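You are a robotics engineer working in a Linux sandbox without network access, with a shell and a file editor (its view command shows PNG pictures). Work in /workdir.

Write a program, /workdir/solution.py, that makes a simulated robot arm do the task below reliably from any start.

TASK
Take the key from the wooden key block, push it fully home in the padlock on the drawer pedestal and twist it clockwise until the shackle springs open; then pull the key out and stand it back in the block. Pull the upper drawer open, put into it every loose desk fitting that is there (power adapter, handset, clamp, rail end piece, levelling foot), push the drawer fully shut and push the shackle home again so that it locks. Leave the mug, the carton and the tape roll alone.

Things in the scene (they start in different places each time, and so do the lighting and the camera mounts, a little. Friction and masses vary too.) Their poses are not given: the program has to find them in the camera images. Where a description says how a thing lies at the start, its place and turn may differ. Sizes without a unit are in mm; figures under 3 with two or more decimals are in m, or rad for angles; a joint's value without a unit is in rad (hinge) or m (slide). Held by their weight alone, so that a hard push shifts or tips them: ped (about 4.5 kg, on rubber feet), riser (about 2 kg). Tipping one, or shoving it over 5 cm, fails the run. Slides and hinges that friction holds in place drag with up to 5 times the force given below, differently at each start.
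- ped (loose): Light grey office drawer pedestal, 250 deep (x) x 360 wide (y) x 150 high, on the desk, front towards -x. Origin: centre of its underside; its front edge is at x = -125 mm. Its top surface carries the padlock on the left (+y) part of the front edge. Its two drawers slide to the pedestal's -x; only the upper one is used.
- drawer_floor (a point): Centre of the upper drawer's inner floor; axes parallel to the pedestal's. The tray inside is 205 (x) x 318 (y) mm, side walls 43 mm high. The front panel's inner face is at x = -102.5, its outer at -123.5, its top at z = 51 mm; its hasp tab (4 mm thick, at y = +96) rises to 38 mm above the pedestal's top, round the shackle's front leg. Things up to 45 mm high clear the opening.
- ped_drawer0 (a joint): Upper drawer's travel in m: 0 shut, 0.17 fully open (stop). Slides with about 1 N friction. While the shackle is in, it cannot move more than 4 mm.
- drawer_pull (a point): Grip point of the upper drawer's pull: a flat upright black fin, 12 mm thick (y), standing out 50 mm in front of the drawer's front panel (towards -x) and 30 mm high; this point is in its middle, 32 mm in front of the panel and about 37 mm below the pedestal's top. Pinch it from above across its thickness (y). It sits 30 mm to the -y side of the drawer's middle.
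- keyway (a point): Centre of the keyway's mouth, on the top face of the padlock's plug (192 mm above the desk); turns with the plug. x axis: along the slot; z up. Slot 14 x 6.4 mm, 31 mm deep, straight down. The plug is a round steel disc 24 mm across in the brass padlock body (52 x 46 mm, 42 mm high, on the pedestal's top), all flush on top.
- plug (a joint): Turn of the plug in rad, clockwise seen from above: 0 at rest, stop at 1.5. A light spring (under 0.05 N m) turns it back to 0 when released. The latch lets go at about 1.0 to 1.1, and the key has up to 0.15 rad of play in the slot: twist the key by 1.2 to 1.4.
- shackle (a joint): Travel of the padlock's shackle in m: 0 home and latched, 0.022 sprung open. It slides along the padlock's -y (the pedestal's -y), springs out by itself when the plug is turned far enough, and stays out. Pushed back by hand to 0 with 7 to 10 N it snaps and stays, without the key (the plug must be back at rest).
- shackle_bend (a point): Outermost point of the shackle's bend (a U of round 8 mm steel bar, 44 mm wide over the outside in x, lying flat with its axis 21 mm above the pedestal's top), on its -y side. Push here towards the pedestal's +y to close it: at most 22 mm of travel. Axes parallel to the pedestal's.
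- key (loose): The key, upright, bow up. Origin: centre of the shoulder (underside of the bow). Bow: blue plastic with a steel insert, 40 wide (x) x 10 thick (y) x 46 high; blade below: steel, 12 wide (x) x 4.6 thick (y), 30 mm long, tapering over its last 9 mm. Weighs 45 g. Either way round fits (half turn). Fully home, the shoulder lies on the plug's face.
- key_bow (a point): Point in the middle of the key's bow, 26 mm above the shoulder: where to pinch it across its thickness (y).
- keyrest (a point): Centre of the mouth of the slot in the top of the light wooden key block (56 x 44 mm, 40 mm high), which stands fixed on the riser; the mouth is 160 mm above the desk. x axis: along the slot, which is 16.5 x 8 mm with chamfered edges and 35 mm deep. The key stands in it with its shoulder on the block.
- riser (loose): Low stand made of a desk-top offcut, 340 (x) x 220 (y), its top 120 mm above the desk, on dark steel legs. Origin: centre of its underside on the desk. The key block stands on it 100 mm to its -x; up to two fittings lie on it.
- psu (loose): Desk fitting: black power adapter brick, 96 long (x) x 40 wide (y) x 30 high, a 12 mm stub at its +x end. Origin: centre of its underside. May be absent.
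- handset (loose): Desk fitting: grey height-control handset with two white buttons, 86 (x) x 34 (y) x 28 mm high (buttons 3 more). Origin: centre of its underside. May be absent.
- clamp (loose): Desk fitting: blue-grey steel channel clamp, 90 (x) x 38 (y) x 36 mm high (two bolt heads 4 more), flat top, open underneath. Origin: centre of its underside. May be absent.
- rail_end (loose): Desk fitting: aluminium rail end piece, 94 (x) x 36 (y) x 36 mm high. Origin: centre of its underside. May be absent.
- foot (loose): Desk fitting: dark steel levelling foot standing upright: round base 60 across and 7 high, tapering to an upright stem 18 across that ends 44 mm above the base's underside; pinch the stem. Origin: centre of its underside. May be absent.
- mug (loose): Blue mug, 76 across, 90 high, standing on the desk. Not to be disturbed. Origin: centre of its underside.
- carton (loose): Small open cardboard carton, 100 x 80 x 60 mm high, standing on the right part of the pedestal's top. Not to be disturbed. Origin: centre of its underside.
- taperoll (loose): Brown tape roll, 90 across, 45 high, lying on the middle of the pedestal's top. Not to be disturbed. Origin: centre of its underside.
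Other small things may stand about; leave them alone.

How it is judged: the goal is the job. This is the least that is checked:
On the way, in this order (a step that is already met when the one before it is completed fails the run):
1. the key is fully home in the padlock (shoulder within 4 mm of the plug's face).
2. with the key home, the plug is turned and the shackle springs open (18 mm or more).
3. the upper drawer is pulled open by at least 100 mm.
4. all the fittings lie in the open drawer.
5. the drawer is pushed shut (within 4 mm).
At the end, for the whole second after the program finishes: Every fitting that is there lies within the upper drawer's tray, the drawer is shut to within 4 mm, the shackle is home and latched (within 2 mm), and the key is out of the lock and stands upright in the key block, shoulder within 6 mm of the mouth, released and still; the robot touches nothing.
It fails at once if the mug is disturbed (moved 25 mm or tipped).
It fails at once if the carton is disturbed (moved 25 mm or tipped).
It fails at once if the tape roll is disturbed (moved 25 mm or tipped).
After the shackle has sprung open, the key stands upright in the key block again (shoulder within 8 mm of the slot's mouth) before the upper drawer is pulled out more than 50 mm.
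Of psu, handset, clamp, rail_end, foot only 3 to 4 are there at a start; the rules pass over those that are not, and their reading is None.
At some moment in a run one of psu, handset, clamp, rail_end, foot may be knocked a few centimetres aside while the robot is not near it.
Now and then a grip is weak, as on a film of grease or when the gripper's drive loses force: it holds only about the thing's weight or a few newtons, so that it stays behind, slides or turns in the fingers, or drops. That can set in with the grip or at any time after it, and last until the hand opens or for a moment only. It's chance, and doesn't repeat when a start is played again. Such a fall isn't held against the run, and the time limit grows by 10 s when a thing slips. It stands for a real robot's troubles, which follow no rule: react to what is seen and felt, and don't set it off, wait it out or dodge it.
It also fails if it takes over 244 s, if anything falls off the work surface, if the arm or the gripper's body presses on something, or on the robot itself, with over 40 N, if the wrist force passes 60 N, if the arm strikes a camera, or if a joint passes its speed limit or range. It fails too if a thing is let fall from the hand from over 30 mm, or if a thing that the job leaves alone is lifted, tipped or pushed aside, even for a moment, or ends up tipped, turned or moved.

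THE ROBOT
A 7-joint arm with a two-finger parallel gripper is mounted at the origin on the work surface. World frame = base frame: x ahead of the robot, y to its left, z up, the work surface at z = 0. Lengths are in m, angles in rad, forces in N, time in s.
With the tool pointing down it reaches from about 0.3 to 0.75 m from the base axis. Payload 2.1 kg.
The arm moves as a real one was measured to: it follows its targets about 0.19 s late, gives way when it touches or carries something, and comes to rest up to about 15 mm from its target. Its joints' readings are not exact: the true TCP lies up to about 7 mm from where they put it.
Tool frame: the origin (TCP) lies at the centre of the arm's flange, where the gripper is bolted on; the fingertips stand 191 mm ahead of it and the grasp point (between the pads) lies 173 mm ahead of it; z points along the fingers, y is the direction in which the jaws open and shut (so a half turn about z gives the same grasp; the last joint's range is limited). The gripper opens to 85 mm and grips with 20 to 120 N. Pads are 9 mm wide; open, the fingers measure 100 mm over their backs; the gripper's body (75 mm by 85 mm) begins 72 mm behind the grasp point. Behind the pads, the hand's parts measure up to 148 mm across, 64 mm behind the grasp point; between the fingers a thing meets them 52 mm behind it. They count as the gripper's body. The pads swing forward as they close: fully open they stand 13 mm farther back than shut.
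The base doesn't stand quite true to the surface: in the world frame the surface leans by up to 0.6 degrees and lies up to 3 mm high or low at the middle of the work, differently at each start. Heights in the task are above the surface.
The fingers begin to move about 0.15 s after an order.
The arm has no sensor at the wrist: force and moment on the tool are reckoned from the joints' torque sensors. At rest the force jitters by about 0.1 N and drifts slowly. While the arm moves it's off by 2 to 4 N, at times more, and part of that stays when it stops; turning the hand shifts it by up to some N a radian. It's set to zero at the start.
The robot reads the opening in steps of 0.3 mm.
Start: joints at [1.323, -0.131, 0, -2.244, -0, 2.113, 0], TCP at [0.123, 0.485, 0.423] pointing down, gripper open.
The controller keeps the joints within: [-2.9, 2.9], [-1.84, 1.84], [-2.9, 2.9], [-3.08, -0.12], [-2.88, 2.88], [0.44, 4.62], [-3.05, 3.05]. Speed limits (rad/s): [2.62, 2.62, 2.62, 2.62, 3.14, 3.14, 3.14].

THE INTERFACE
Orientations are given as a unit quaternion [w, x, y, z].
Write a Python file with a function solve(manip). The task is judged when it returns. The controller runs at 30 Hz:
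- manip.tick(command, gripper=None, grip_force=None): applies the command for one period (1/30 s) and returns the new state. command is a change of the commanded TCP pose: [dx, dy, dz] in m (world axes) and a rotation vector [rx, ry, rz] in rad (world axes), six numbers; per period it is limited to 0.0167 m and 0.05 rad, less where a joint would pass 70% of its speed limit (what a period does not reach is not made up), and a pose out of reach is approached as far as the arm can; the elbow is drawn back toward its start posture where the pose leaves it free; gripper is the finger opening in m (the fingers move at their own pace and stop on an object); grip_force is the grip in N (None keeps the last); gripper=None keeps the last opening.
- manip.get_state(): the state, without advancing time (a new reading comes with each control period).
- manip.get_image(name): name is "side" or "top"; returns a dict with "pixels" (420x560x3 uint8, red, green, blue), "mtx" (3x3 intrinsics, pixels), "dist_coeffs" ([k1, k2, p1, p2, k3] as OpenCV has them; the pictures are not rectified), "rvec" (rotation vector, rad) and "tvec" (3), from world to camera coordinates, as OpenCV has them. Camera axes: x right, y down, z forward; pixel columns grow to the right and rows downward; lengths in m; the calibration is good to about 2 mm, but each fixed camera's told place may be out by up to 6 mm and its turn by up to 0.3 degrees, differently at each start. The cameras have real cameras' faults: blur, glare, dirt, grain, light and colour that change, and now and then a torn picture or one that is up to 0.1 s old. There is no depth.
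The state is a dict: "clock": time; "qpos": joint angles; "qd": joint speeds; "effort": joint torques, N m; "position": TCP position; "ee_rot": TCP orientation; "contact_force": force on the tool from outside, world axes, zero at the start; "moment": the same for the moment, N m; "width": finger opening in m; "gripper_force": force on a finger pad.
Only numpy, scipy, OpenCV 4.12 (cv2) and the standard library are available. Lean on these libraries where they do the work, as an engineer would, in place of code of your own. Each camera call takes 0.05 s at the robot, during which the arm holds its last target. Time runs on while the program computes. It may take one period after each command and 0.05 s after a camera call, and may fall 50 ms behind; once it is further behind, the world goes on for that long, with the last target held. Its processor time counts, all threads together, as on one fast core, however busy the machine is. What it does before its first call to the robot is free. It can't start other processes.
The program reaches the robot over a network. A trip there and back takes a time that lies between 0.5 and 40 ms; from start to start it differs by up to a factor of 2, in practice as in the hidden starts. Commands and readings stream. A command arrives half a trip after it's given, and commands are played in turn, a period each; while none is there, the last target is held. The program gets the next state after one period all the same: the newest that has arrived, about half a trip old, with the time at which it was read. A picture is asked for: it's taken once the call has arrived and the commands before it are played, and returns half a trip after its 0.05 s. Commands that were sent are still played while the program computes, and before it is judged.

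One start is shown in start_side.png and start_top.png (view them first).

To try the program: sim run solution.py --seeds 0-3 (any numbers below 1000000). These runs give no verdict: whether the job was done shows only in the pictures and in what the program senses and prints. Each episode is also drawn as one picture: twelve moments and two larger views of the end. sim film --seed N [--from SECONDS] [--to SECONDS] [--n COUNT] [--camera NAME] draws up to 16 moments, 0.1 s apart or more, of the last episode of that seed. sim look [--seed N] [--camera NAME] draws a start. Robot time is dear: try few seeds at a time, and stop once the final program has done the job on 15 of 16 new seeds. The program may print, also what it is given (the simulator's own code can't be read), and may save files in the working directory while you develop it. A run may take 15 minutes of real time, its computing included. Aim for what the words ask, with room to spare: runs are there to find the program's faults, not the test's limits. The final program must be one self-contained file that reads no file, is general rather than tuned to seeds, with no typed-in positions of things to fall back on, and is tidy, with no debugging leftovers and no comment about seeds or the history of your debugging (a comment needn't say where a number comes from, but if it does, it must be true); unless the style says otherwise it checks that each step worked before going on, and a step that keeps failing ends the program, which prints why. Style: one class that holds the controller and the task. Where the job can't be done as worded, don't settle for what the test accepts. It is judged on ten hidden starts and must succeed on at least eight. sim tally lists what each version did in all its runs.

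View /workdir/start_side.png

View /workdir/start_top.png

```bash
cd /workdir; ls -la; sim --help; sim run --help; sim look --help; sim film --help; nproc; python3 -V
```

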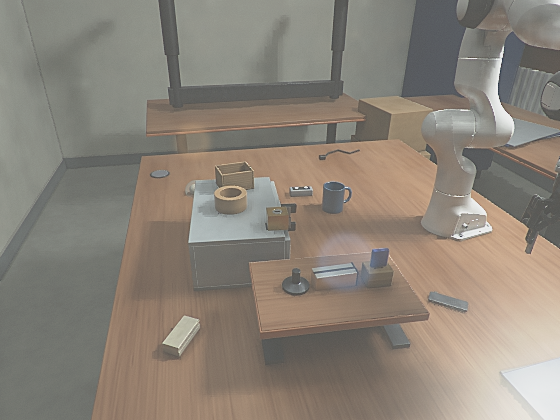

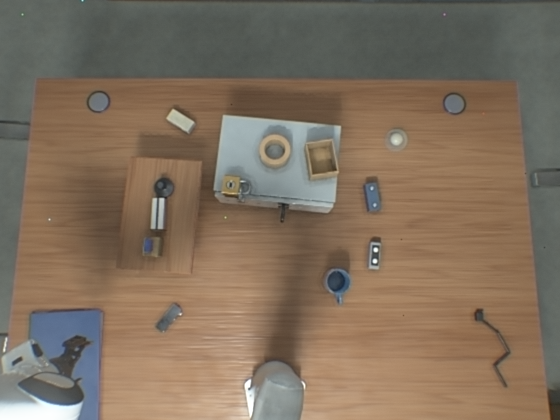

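```text
total 544
drwxr-xr-x  3 agent agent   4096 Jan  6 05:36 .
drwxr-xr-x 23 root  root    4096 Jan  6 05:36 ..
drwxr-xr-x  2 agent agent   4096 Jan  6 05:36 pics
-rw-r--r--  1 agent agent 302557 Jan  1  1970 start_side.png
-rw-r--r--  1 agent agent 241491 Jan  1  1970 start_top.png
usage: sim [-h] {run,look,film,tally} ...

positional arguments:
  {run,look,film,tally}

options:
  -h, --help            show this help message and exit
usage: sim run [-h] [--seeds SEEDS] [--film] program

positional arguments:
  program

options:
  -h, --help     show this help message and exit
  --seeds SEEDS
  --film
usage: sim look [-h] [--seed SEED] [--camera CAMERA]

options:
  -h, --help       show this help message and exit
  --seed SEED
  --camera CAMERA
usage: sim film [-h] [--seed SEED] [--from START] [--to STOP] [--n N]
                [--camera CAMERA]

options:
  -h, --help       show this help message and exit
  --seed SEED
  --from START
  --to STOP
  --n N
  --camera CAMERA
4
Python 3.13.15
```

```bash
cd /workdir; for s in 1 2 3; do sim look --seed $s; done; ls -la pics; sim tally; python3 -c "import cv2,scipy,numpy;print(cv2.__version__,scipy.__version__,numpy.__version__)"; pip list 2>/dev/null
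```

```text
picture: /workdir/pics/look_1.png
picture: /workdir/pics/look_2.png
picture: /workdir/pics/look_3.png
total 1072
drwxr-xr-x 2 agent agent   4096 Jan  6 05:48 .
drwxr-xr-x 3 agent agent   4096 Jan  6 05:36 ..
-rw-r--r-- 1 agent agent 339126 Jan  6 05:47 look_1.png
-rw-r--r-- 1 agent agent 339095 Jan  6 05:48 look_2.png
-rw-r--r-- 1 agent agent 408353 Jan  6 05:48 look_3.png
no runs yet
4.12.0 1.16.1 2.3.5
```

View /workdir/pics/look_1.png

View /workdir/pics/look_3.png

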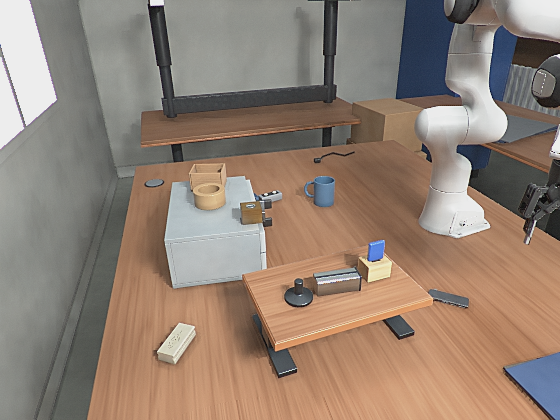

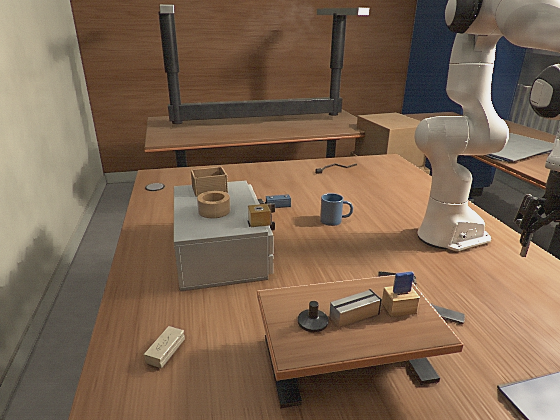

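```bash
mkdir -p /workdir/dev /workdir/data; cd /workdir; cat > dev/cap.py <<'E'
import numpy as np, pickle, time, os
def solve(m):
    out={'state':m.get_state(),'top':[],'side':[]}
    for i in range(5):
        for c in('top','side'):
            out[c].append(m.get_image(c))
    k=int(abs(out['top'][0]['tvec'][0]*1e7))%100000
    print('id',k, m.get_state(), {a:b for a,b in out['top'][0].items() if a!='pixels'},{a:b for a,b in out['side'][0].items() if a!='pixels'})
    pickle.dump(out,open(f'data/cap_{k}.pkl','wb'))
E
time sim run dev/cap.py --seeds 0-1; ls data pics
```

```text
seed 0: ran (2.01 s)
  peaks (forces smoothed over 0.04 s; joint_speed as a share of its limit): {'wrist_N': 0.04, 'joint_speed': 0.0}
  printed:
    id 56232 {'clock': 0.7, 'qpos': array([ 1.32299899e+00, -1.31814452e-01, -6.65735789e-05, -2.24297779e+00,
            5.72363983e-07,  2.11283837e+00, -1.20435202e-06]), 'qd': array([-0.00044337, -0.00041821, -0.00045346,  0.00026796, -0.00018076,
            0.00019691, -0.000356  ]), 'effort': array([-7.16778567e-04, -2.62009368e+01, -1.31964832e-01,  2.30998210e+01,
            6.76025539e-01,  2.40893731e+00,  1.74528766e-02]), 'position': array([0.12270668, 0.48487478, 0.42341981]), 'ee_rot': array([-5.18111236e-04,  7.89091695e-01,  6.14274854e-01,  6.58040757e-04]), 'contact_force': array([-0.14725651, -0.32993762,  0.01133275]), 'moment': array([-0.05297387,  0.02162014,  0.0161254 ]), 'gripper_force': 0.0, 'width': 0.08534599999999999} {'mtx': array([[384.80166667,   0.        , 279.5       ],
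           [  0.        , 384.80166667, 209.5       ],
           [  0.        ,   0.        ,   1.        ]]), 'dist_coeffs': array([-0.05,  0.06,  0.  ,  0.  ,  0.  ]), 'rvec': array([ 2.12131196, -2.13756277,  0.18154686]), 'tvec': array([-0.00562322,  0.56105177,  1.18028315])} {'mtx': array([[403.71916667,   0.        , 279.5       ],
           [  0.        , 403.71916667, 209.5       ],
           [  0.        ,   0.        ,   1.        ]]), 'dist_coeffs': array([-0.,  0.,  0.,  0.,  0.]), 'rvec': array([ 0.26583726,  2.56315536, -1.55705928]), 'tvec': array([0.53446258, 0.07675139, 1.30864288])}
seed 1: ran (1.99 s)
  peaks (forces smoothed over 0.04 s; joint_speed as a share of its limit): {'wrist_N': 0.03, 'joint_speed': 0.0}
  printed:
    id 68399 {'clock': 0.6833, 'qpos': array([ 1.32299705e+00, -1.31812651e-01, -2.51773620e-05, -2.24298122e+00,
            8.67078746e-07,  2.11283851e+00,  3.57828001e-07]), 'qd': array([ 5.04702731e-05,  2.36707650e-04, -2.29587617e-04, -3.29358988e-04,
           -7.70954511e-04, -2.80075583e-04,  3.66536762e-04]), 'effort': array([ -0.24028857, -25.93941756,  -0.33256437,  22.88191754,
             0.70908683,   2.28804573,  -0.0835512 ]), 'position': array([0.12268708, 0.4848791 , 0.42341734]), 'ee_rot': array([-5.14515120e-04,  7.89080213e-01,  6.14289607e-01,  6.57616673e-04]), 'contact_force': array([ 0.01258466,  0.16812713, -0.01353086]), 'moment': array([-0.0025757,  0.0039372,  0.0071926]), 'gripper_force': 0.0, 'width': 0.08534599999999999} {'mtx': array([[384.80166667,   0.        , 279.5       ],
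           [  0.        , 384.80166667, 209.5       ],
           [  0.        ,   0.        ,   1.        ]]), 'dist_coeffs': array([-0.05,  0.06,  0.  ,  0.  ,  0.  ]), 'rvec': array([ 2.10815968, -2.15121384,  0.18327477]), 'tvec': array([0.01683998, 0.55763266, 1.20093056])} {'mtx': array([[403.71916667,   0.        , 279.5       ],
           [  0.        , 403.71916667, 209.5       ],
           [  0.        ,   0.        ,   1.        ]]), 'dist_coeffs': array([-0.,  0.,  0.,  0.,  0.]), 'rvec': array([ 0.3231285 ,  2.56925325, -1.56533325]), 'tvec': array([0.52896277, 0.04865544, 1.33070671])}
2 run
data:
cap_56232.pkl
cap_68399.pkl

pics:
look_1.png
look_2.png
look_3.png

real	0m6.254s
user	0m0.032s
sys	0m0.010s
```

```bash
cd /workdir; sed -i "s/    print('id',k.*/    print('id',k)/" dev/cap.py; mv data/cap_56232.pkl data/s0.pkl; mv data/cap_68399.pkl data/s1.pkl
sim run dev/cap.py --seeds 2-23 > /tmp/o; awk '/^seed/{s=$2; sub(":","",s)} /id /{print "mv data/cap_"$2".pkl data/s"s".pkl"}' /tmp/o | sh; tail -3 /tmp/o; ls data
cat > dev/mont.py <<'E'
import pickle,cv2,numpy as np,sys
def load(s): return pickle.load(open(f'/workdir/data/s{s}.pkl','rb'))
def mont(ims,nc,fn):
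    while len(ims)%nc: ims.append(ims[0]*0)
    cv2.imwrite(fn,np.vstack([np.hstack(ims[i:i+nc]) for i in range(0,len(ims),nc)])[...,::-1])
if __name__=='__main__':
    for k in (0,1):
        T=[];S=[]
        for s in range(12*k,12*k+12):
            d=load(s)
            T.append(cv2.resize(d['top'][0]['pixels'][80:340,90:450],None,fx=1.75,fy=1.75,interpolation=cv2.INTER_CUBIC))
            S.append(cv2.resize(d['side'][0]['pixels'][140:400,130:490],None,fx=1.75,fy=1.75,interpolation=cv2.INTER_CUBIC))
            for c in('top','side'):
                R=cv2.Rodrigues(d[c][0]['rvec'])[0]; print(s,c,(-R.T@d[c][0]['tvec']).round(3),end=' ')
            print()
        mont(T,3,f'pics/T{k}.png');mont(S,3,f'pics/S{k}.png')
E
python3 dev/mont.py
```

```text
  printed:
    id 41310
22 run
s0.pkl
s1.pkl
s10.pkl
s11.pkl
s12.pkl
s13.pkl
s14.pkl
s15.pkl
s16.pkl
s17.pkl
s18.pkl
s19.pkl
s2.pkl
s20.pkl
s21.pkl
s22.pkl
s23.pkl
s3.pkl
s4.pkl
s5.pkl
s6.pkl
s7.pkl
s8.pkl
s9.pkl
0 top [ 0.349 -0.013  1.259] 0 side [0.78  0.982 0.658] 
1 top [0.342 0.005 1.279] 1 side [0.785 1.    0.662] 
2 top [0.341 0.013 1.282] 2 side [0.774 0.999 0.693] 
3 top [3.43e-01 1.00e-03 1.28e+00] 3 side [0.753 1.007 0.653] 
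4 top [ 0.34  -0.006  1.285] 4 side [0.799 0.974 0.679] 
5 top [0.342 0.006 1.268] 5 side [0.762 0.99  0.677] 
6 top [ 0.378 -0.012  1.275] 6 side [0.784 0.985 0.665] 
7 top [ 0.322 -0.015  1.262] 7 side [0.758 0.975 0.681] 
8 top [0.368 0.014 1.274] 8 side [0.796 0.987 0.686] 
9 top [0.35  0.009 1.283] 9 side [0.797 1.004 0.666] 
10 top [ 0.377 -0.01   1.291] 10 side [0.801 1.001 0.692] 
11 top [3.330e-01 1.000e-03 1.285e+00] 11 side [0.784 0.985 0.687] 
12 top [0.343 0.017 1.271] 12 side [0.758 1.007 0.68 ] 
13 top [ 0.373 -0.002  1.285] 13 side [0.77  0.99  0.682] 
14 top [0.357 0.009 1.274] 14 side [0.768 0.985 0.665] 
15 top [ 3.37e-01 -1.00e-03  1.28e+00] 15 side [0.773 0.992 0.685] 
16 top [ 0.344 -0.013  1.283] 16 side [0.798 0.977 0.654] 
17 top [0.367 0.006 1.269] 17 side [0.773 0.972 0.662] 
18 top [ 0.341 -0.015  1.281] 18 side [0.762 0.994 0.689] 
19 top [ 0.358 -0.01   1.276] 19 side [0.774 0.982 0.681] 
20 top [0.356 0.029 1.284] 20 side [0.764 0.98  0.657] 
21 top [0.375 0.027 1.271] 21 side [0.778 1.002 0.663] 
22 top [ 0.341 -0.004  1.254] 22 side [0.779 0.988 0.666] 
23 top [0.35  0.015 1.293] 23 side [0.761 0.985 0.678]
```

View /workdir/pics/T0.png

View /workdir/pics/S0.png

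View /workdir/pics/T1.png

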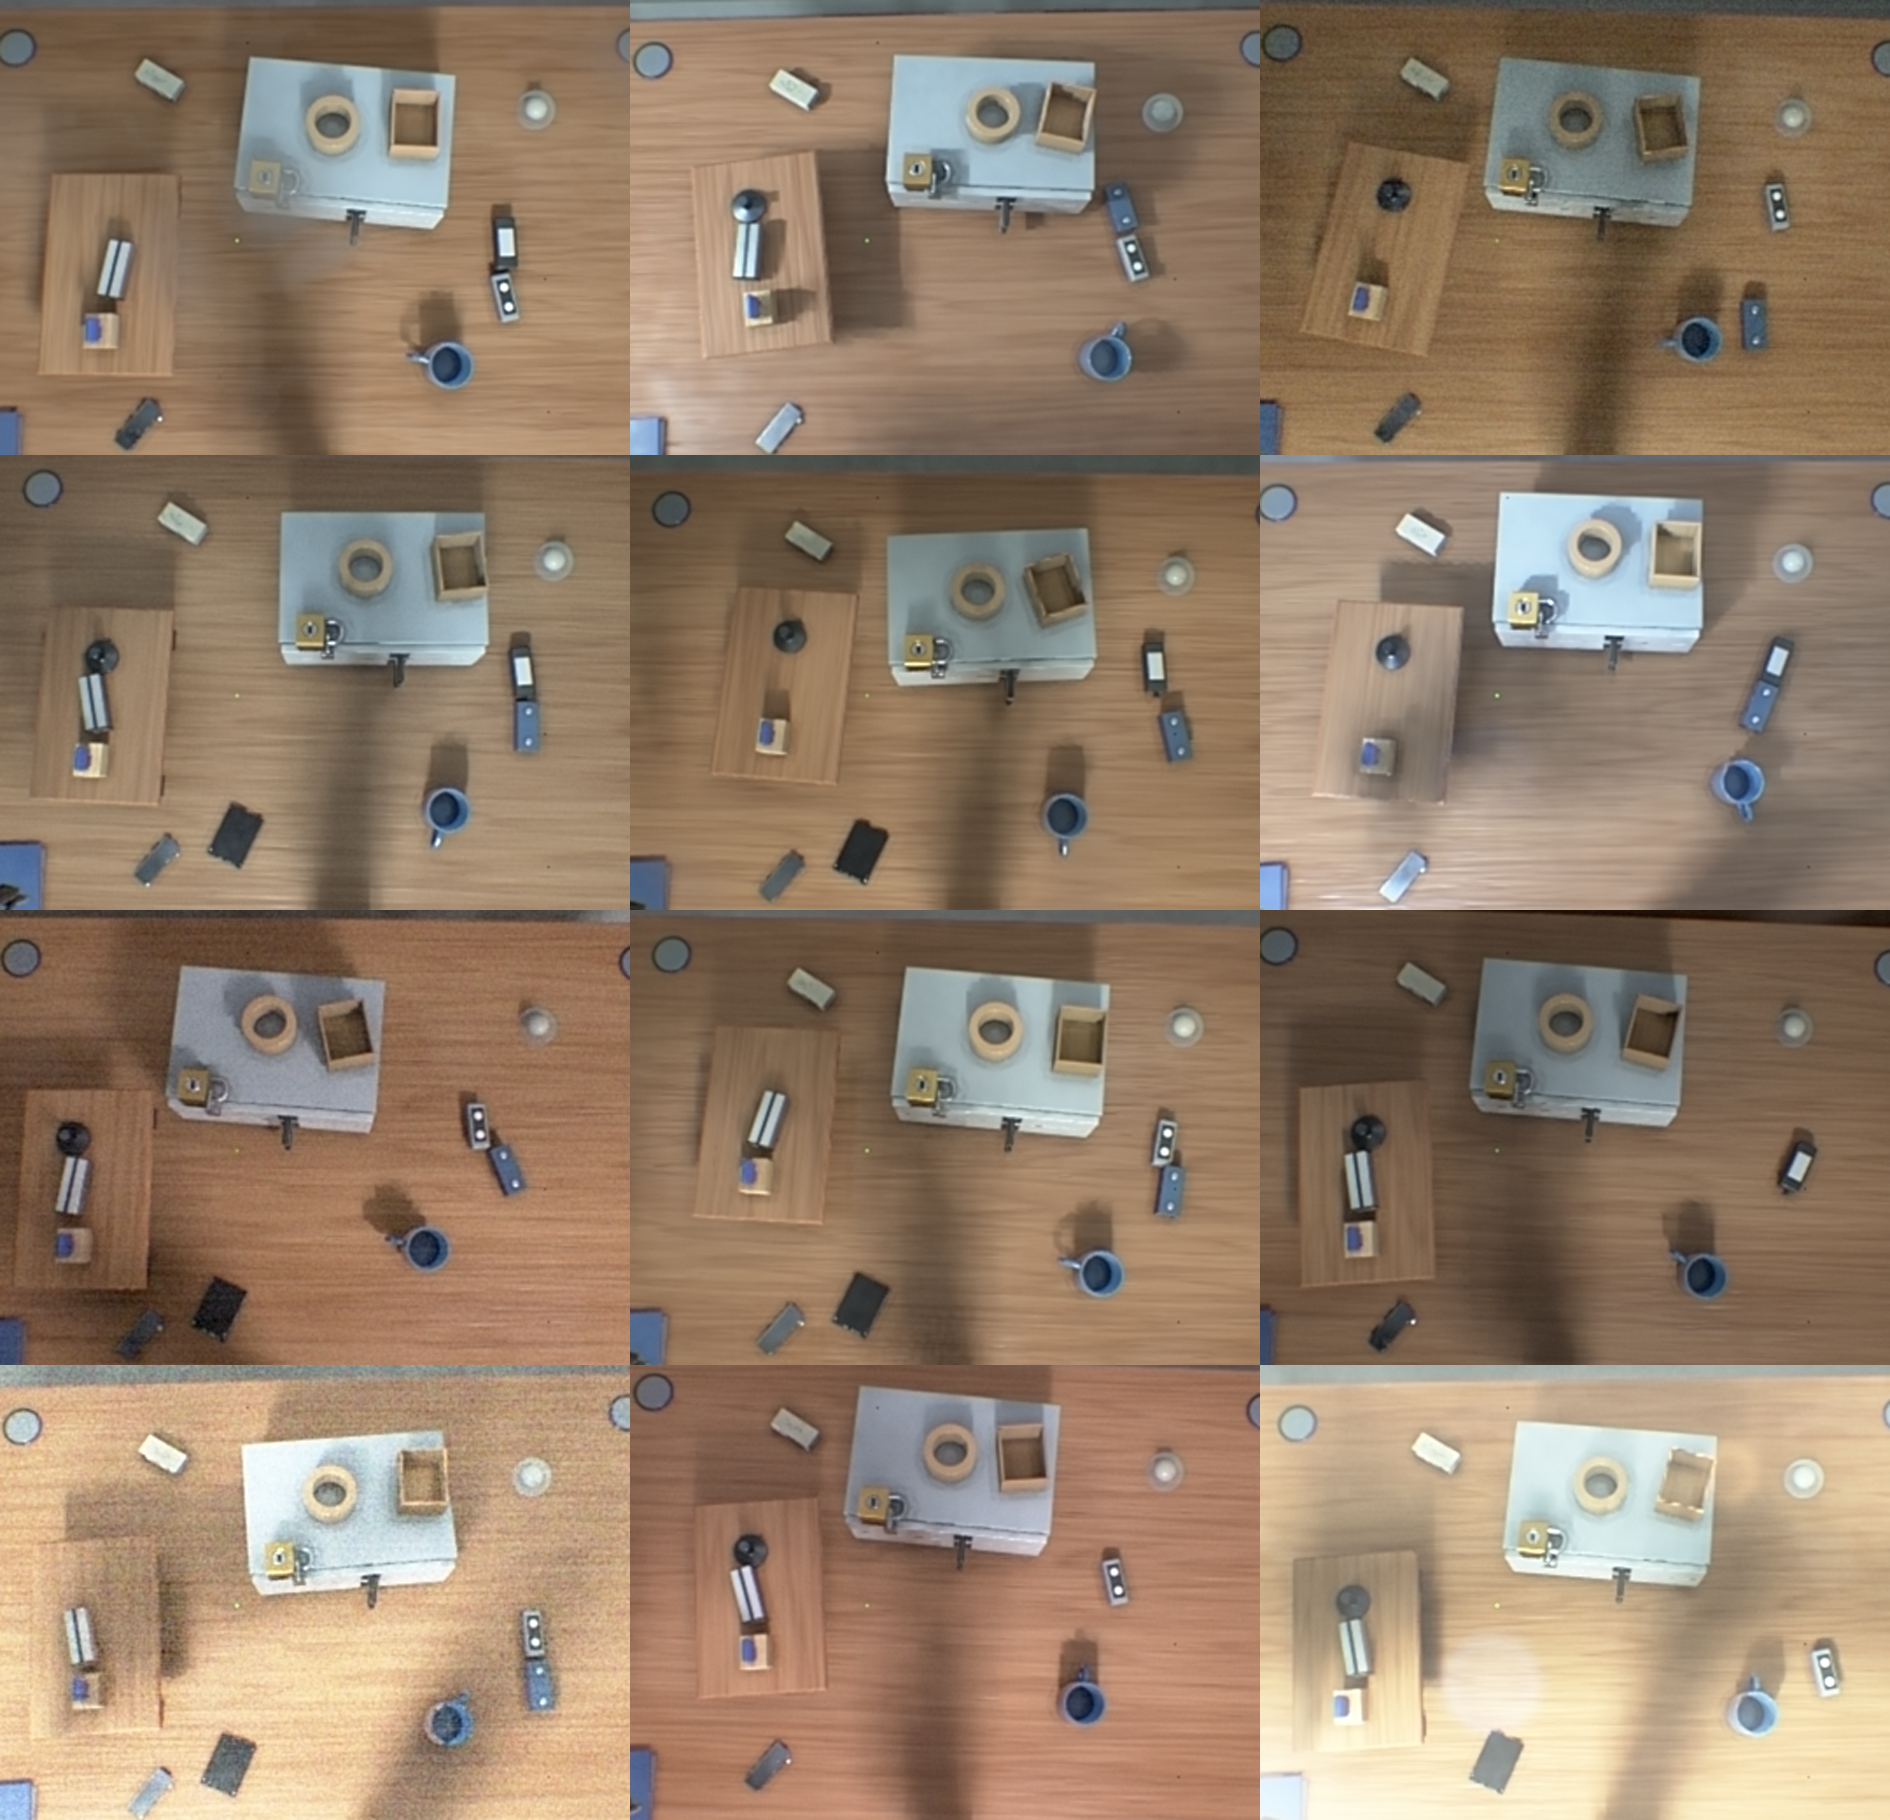

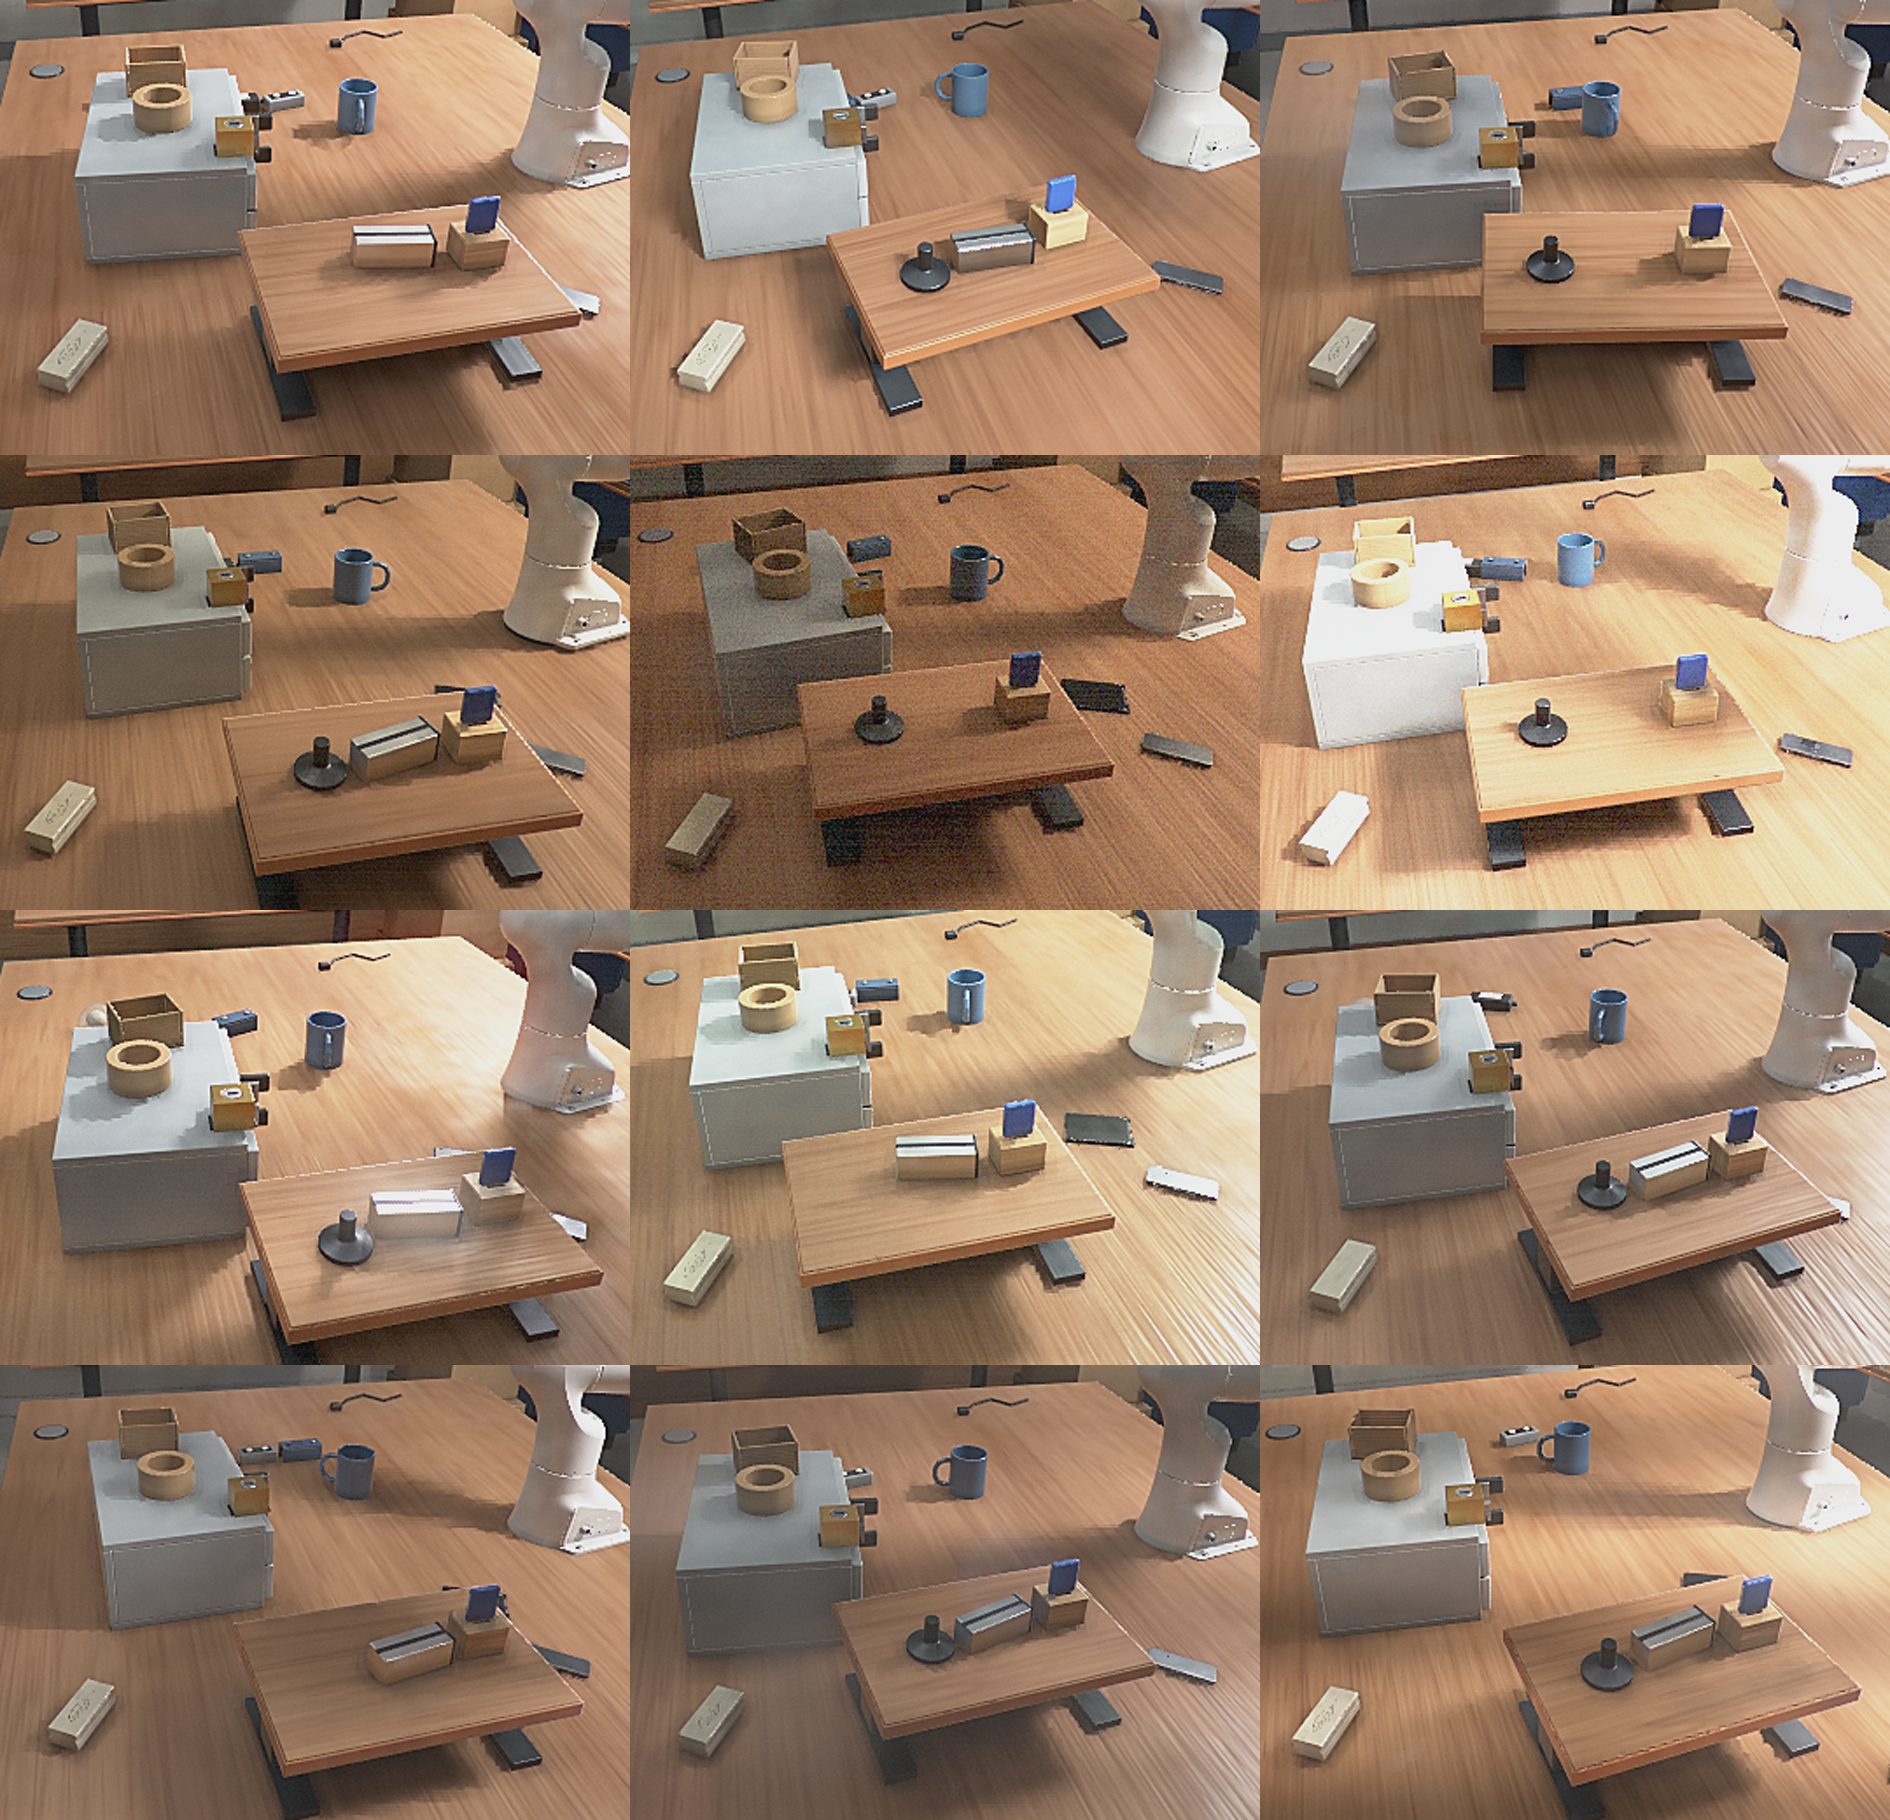

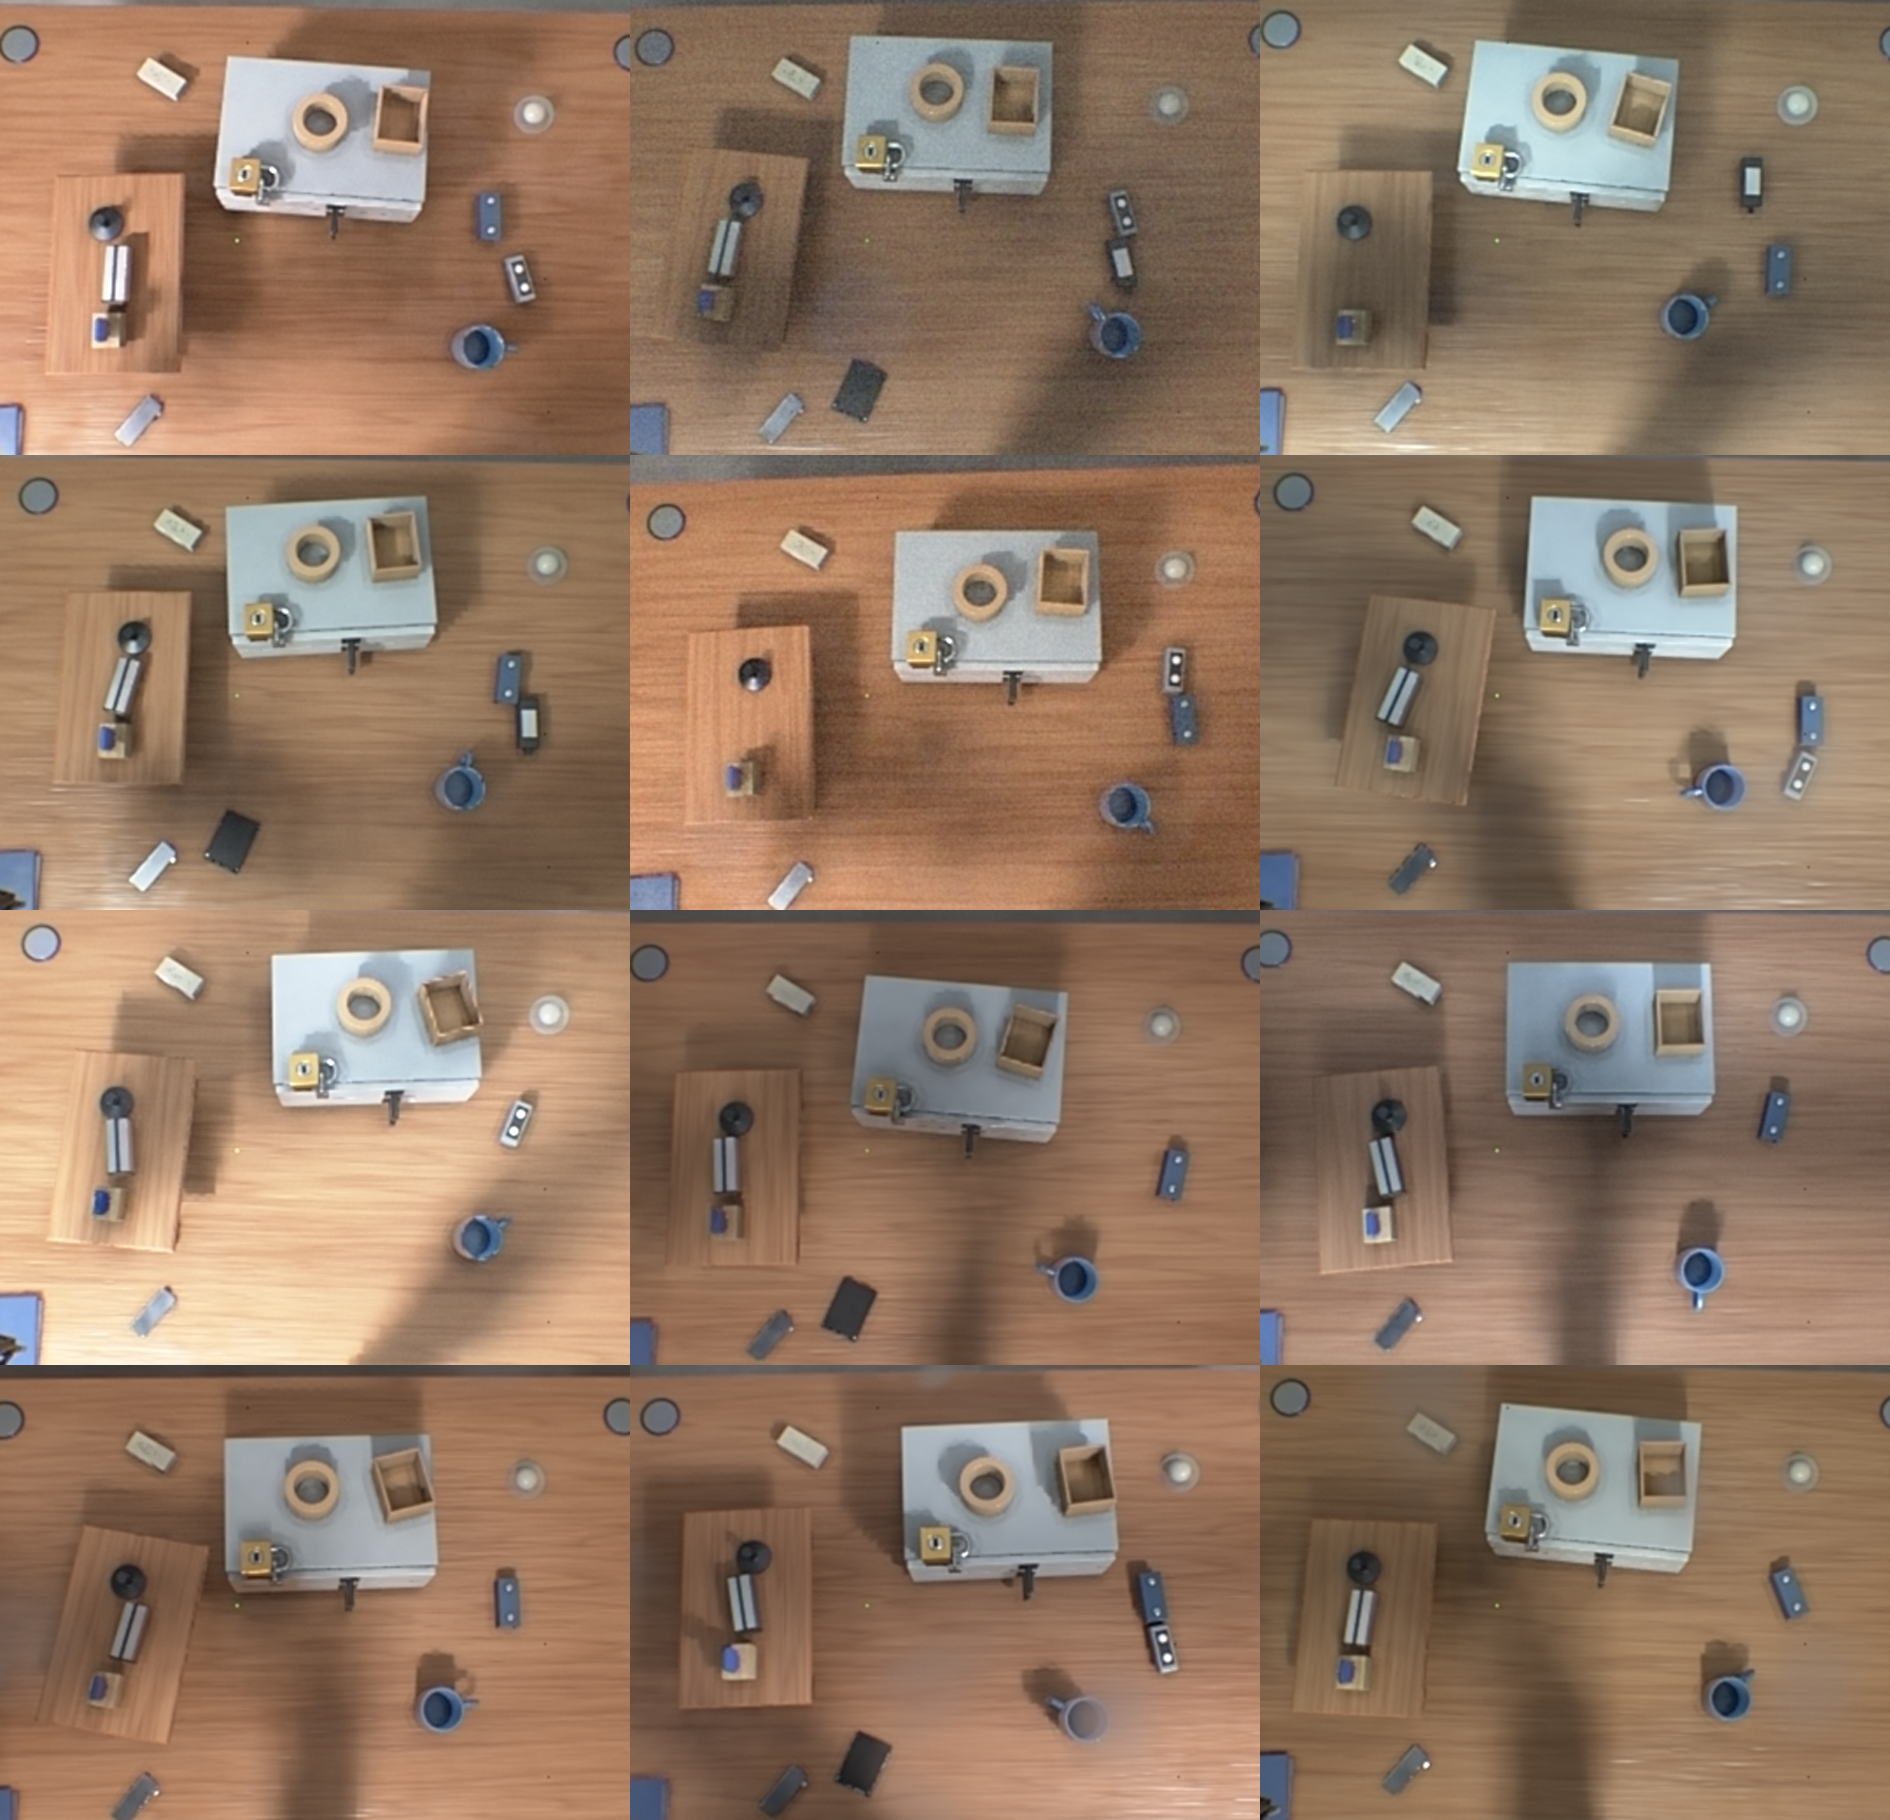

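```bash
cd /workdir; cat > dev/z.py <<'E'
import sys; sys.path.insert(0,'dev')
from mont import *
def proj(c,P): return cv2.projectPoints(P.reshape(-1,3),c['rvec'],c['tvec'],c['mtx'],c['dist_coeffs'])[0].reshape(P.shape[:-1]+(2,)).astype(np.float32)
def med(L): return np.mean([i['pixels'] for i in L],0).astype(np.uint8)
ims=[]
for s in (1,12,15):
    d=load(s); c=d['top'][0]
    for z,x0,y0 in((.15,.95,.25),(.15,.75,.6),(.03,.75,-.1)):
        X,Y=np.meshgrid(x0-np.arange(500)*.001,y0-np.arange(500)*.001,indexing='ij')
        uv=proj(c,np.dstack([X,Y,X*0+z]))
        ims.append(cv2.remap(med(d['top']),uv,None,cv2.INTER_CUBIC))
mont(ims,3,'pics/z.png')
ims=[]
for s in (1,12):
    d=load(s)
    ims.append(cv2.resize(med(d['side'])[180:250,220:320],None,fx=7,fy=7,interpolation=cv2.INTER_CUBIC))
    ims.append(cv2.resize(med(d['side'])[232:302,320:420],None,fx=7,fy=7,interpolation=cv2.INTER_CUBIC))
    ims.append(cv2.resize(med(d['top'])[150:220,215:315],None,fx=7,fy=7,interpolation=cv2.INTER_CUBIC))
mont(ims,3,'pics/z2.png')
E
python3 dev/z.py
```

View /workdir/pics/z.png

View /workdir/pics/z2.png

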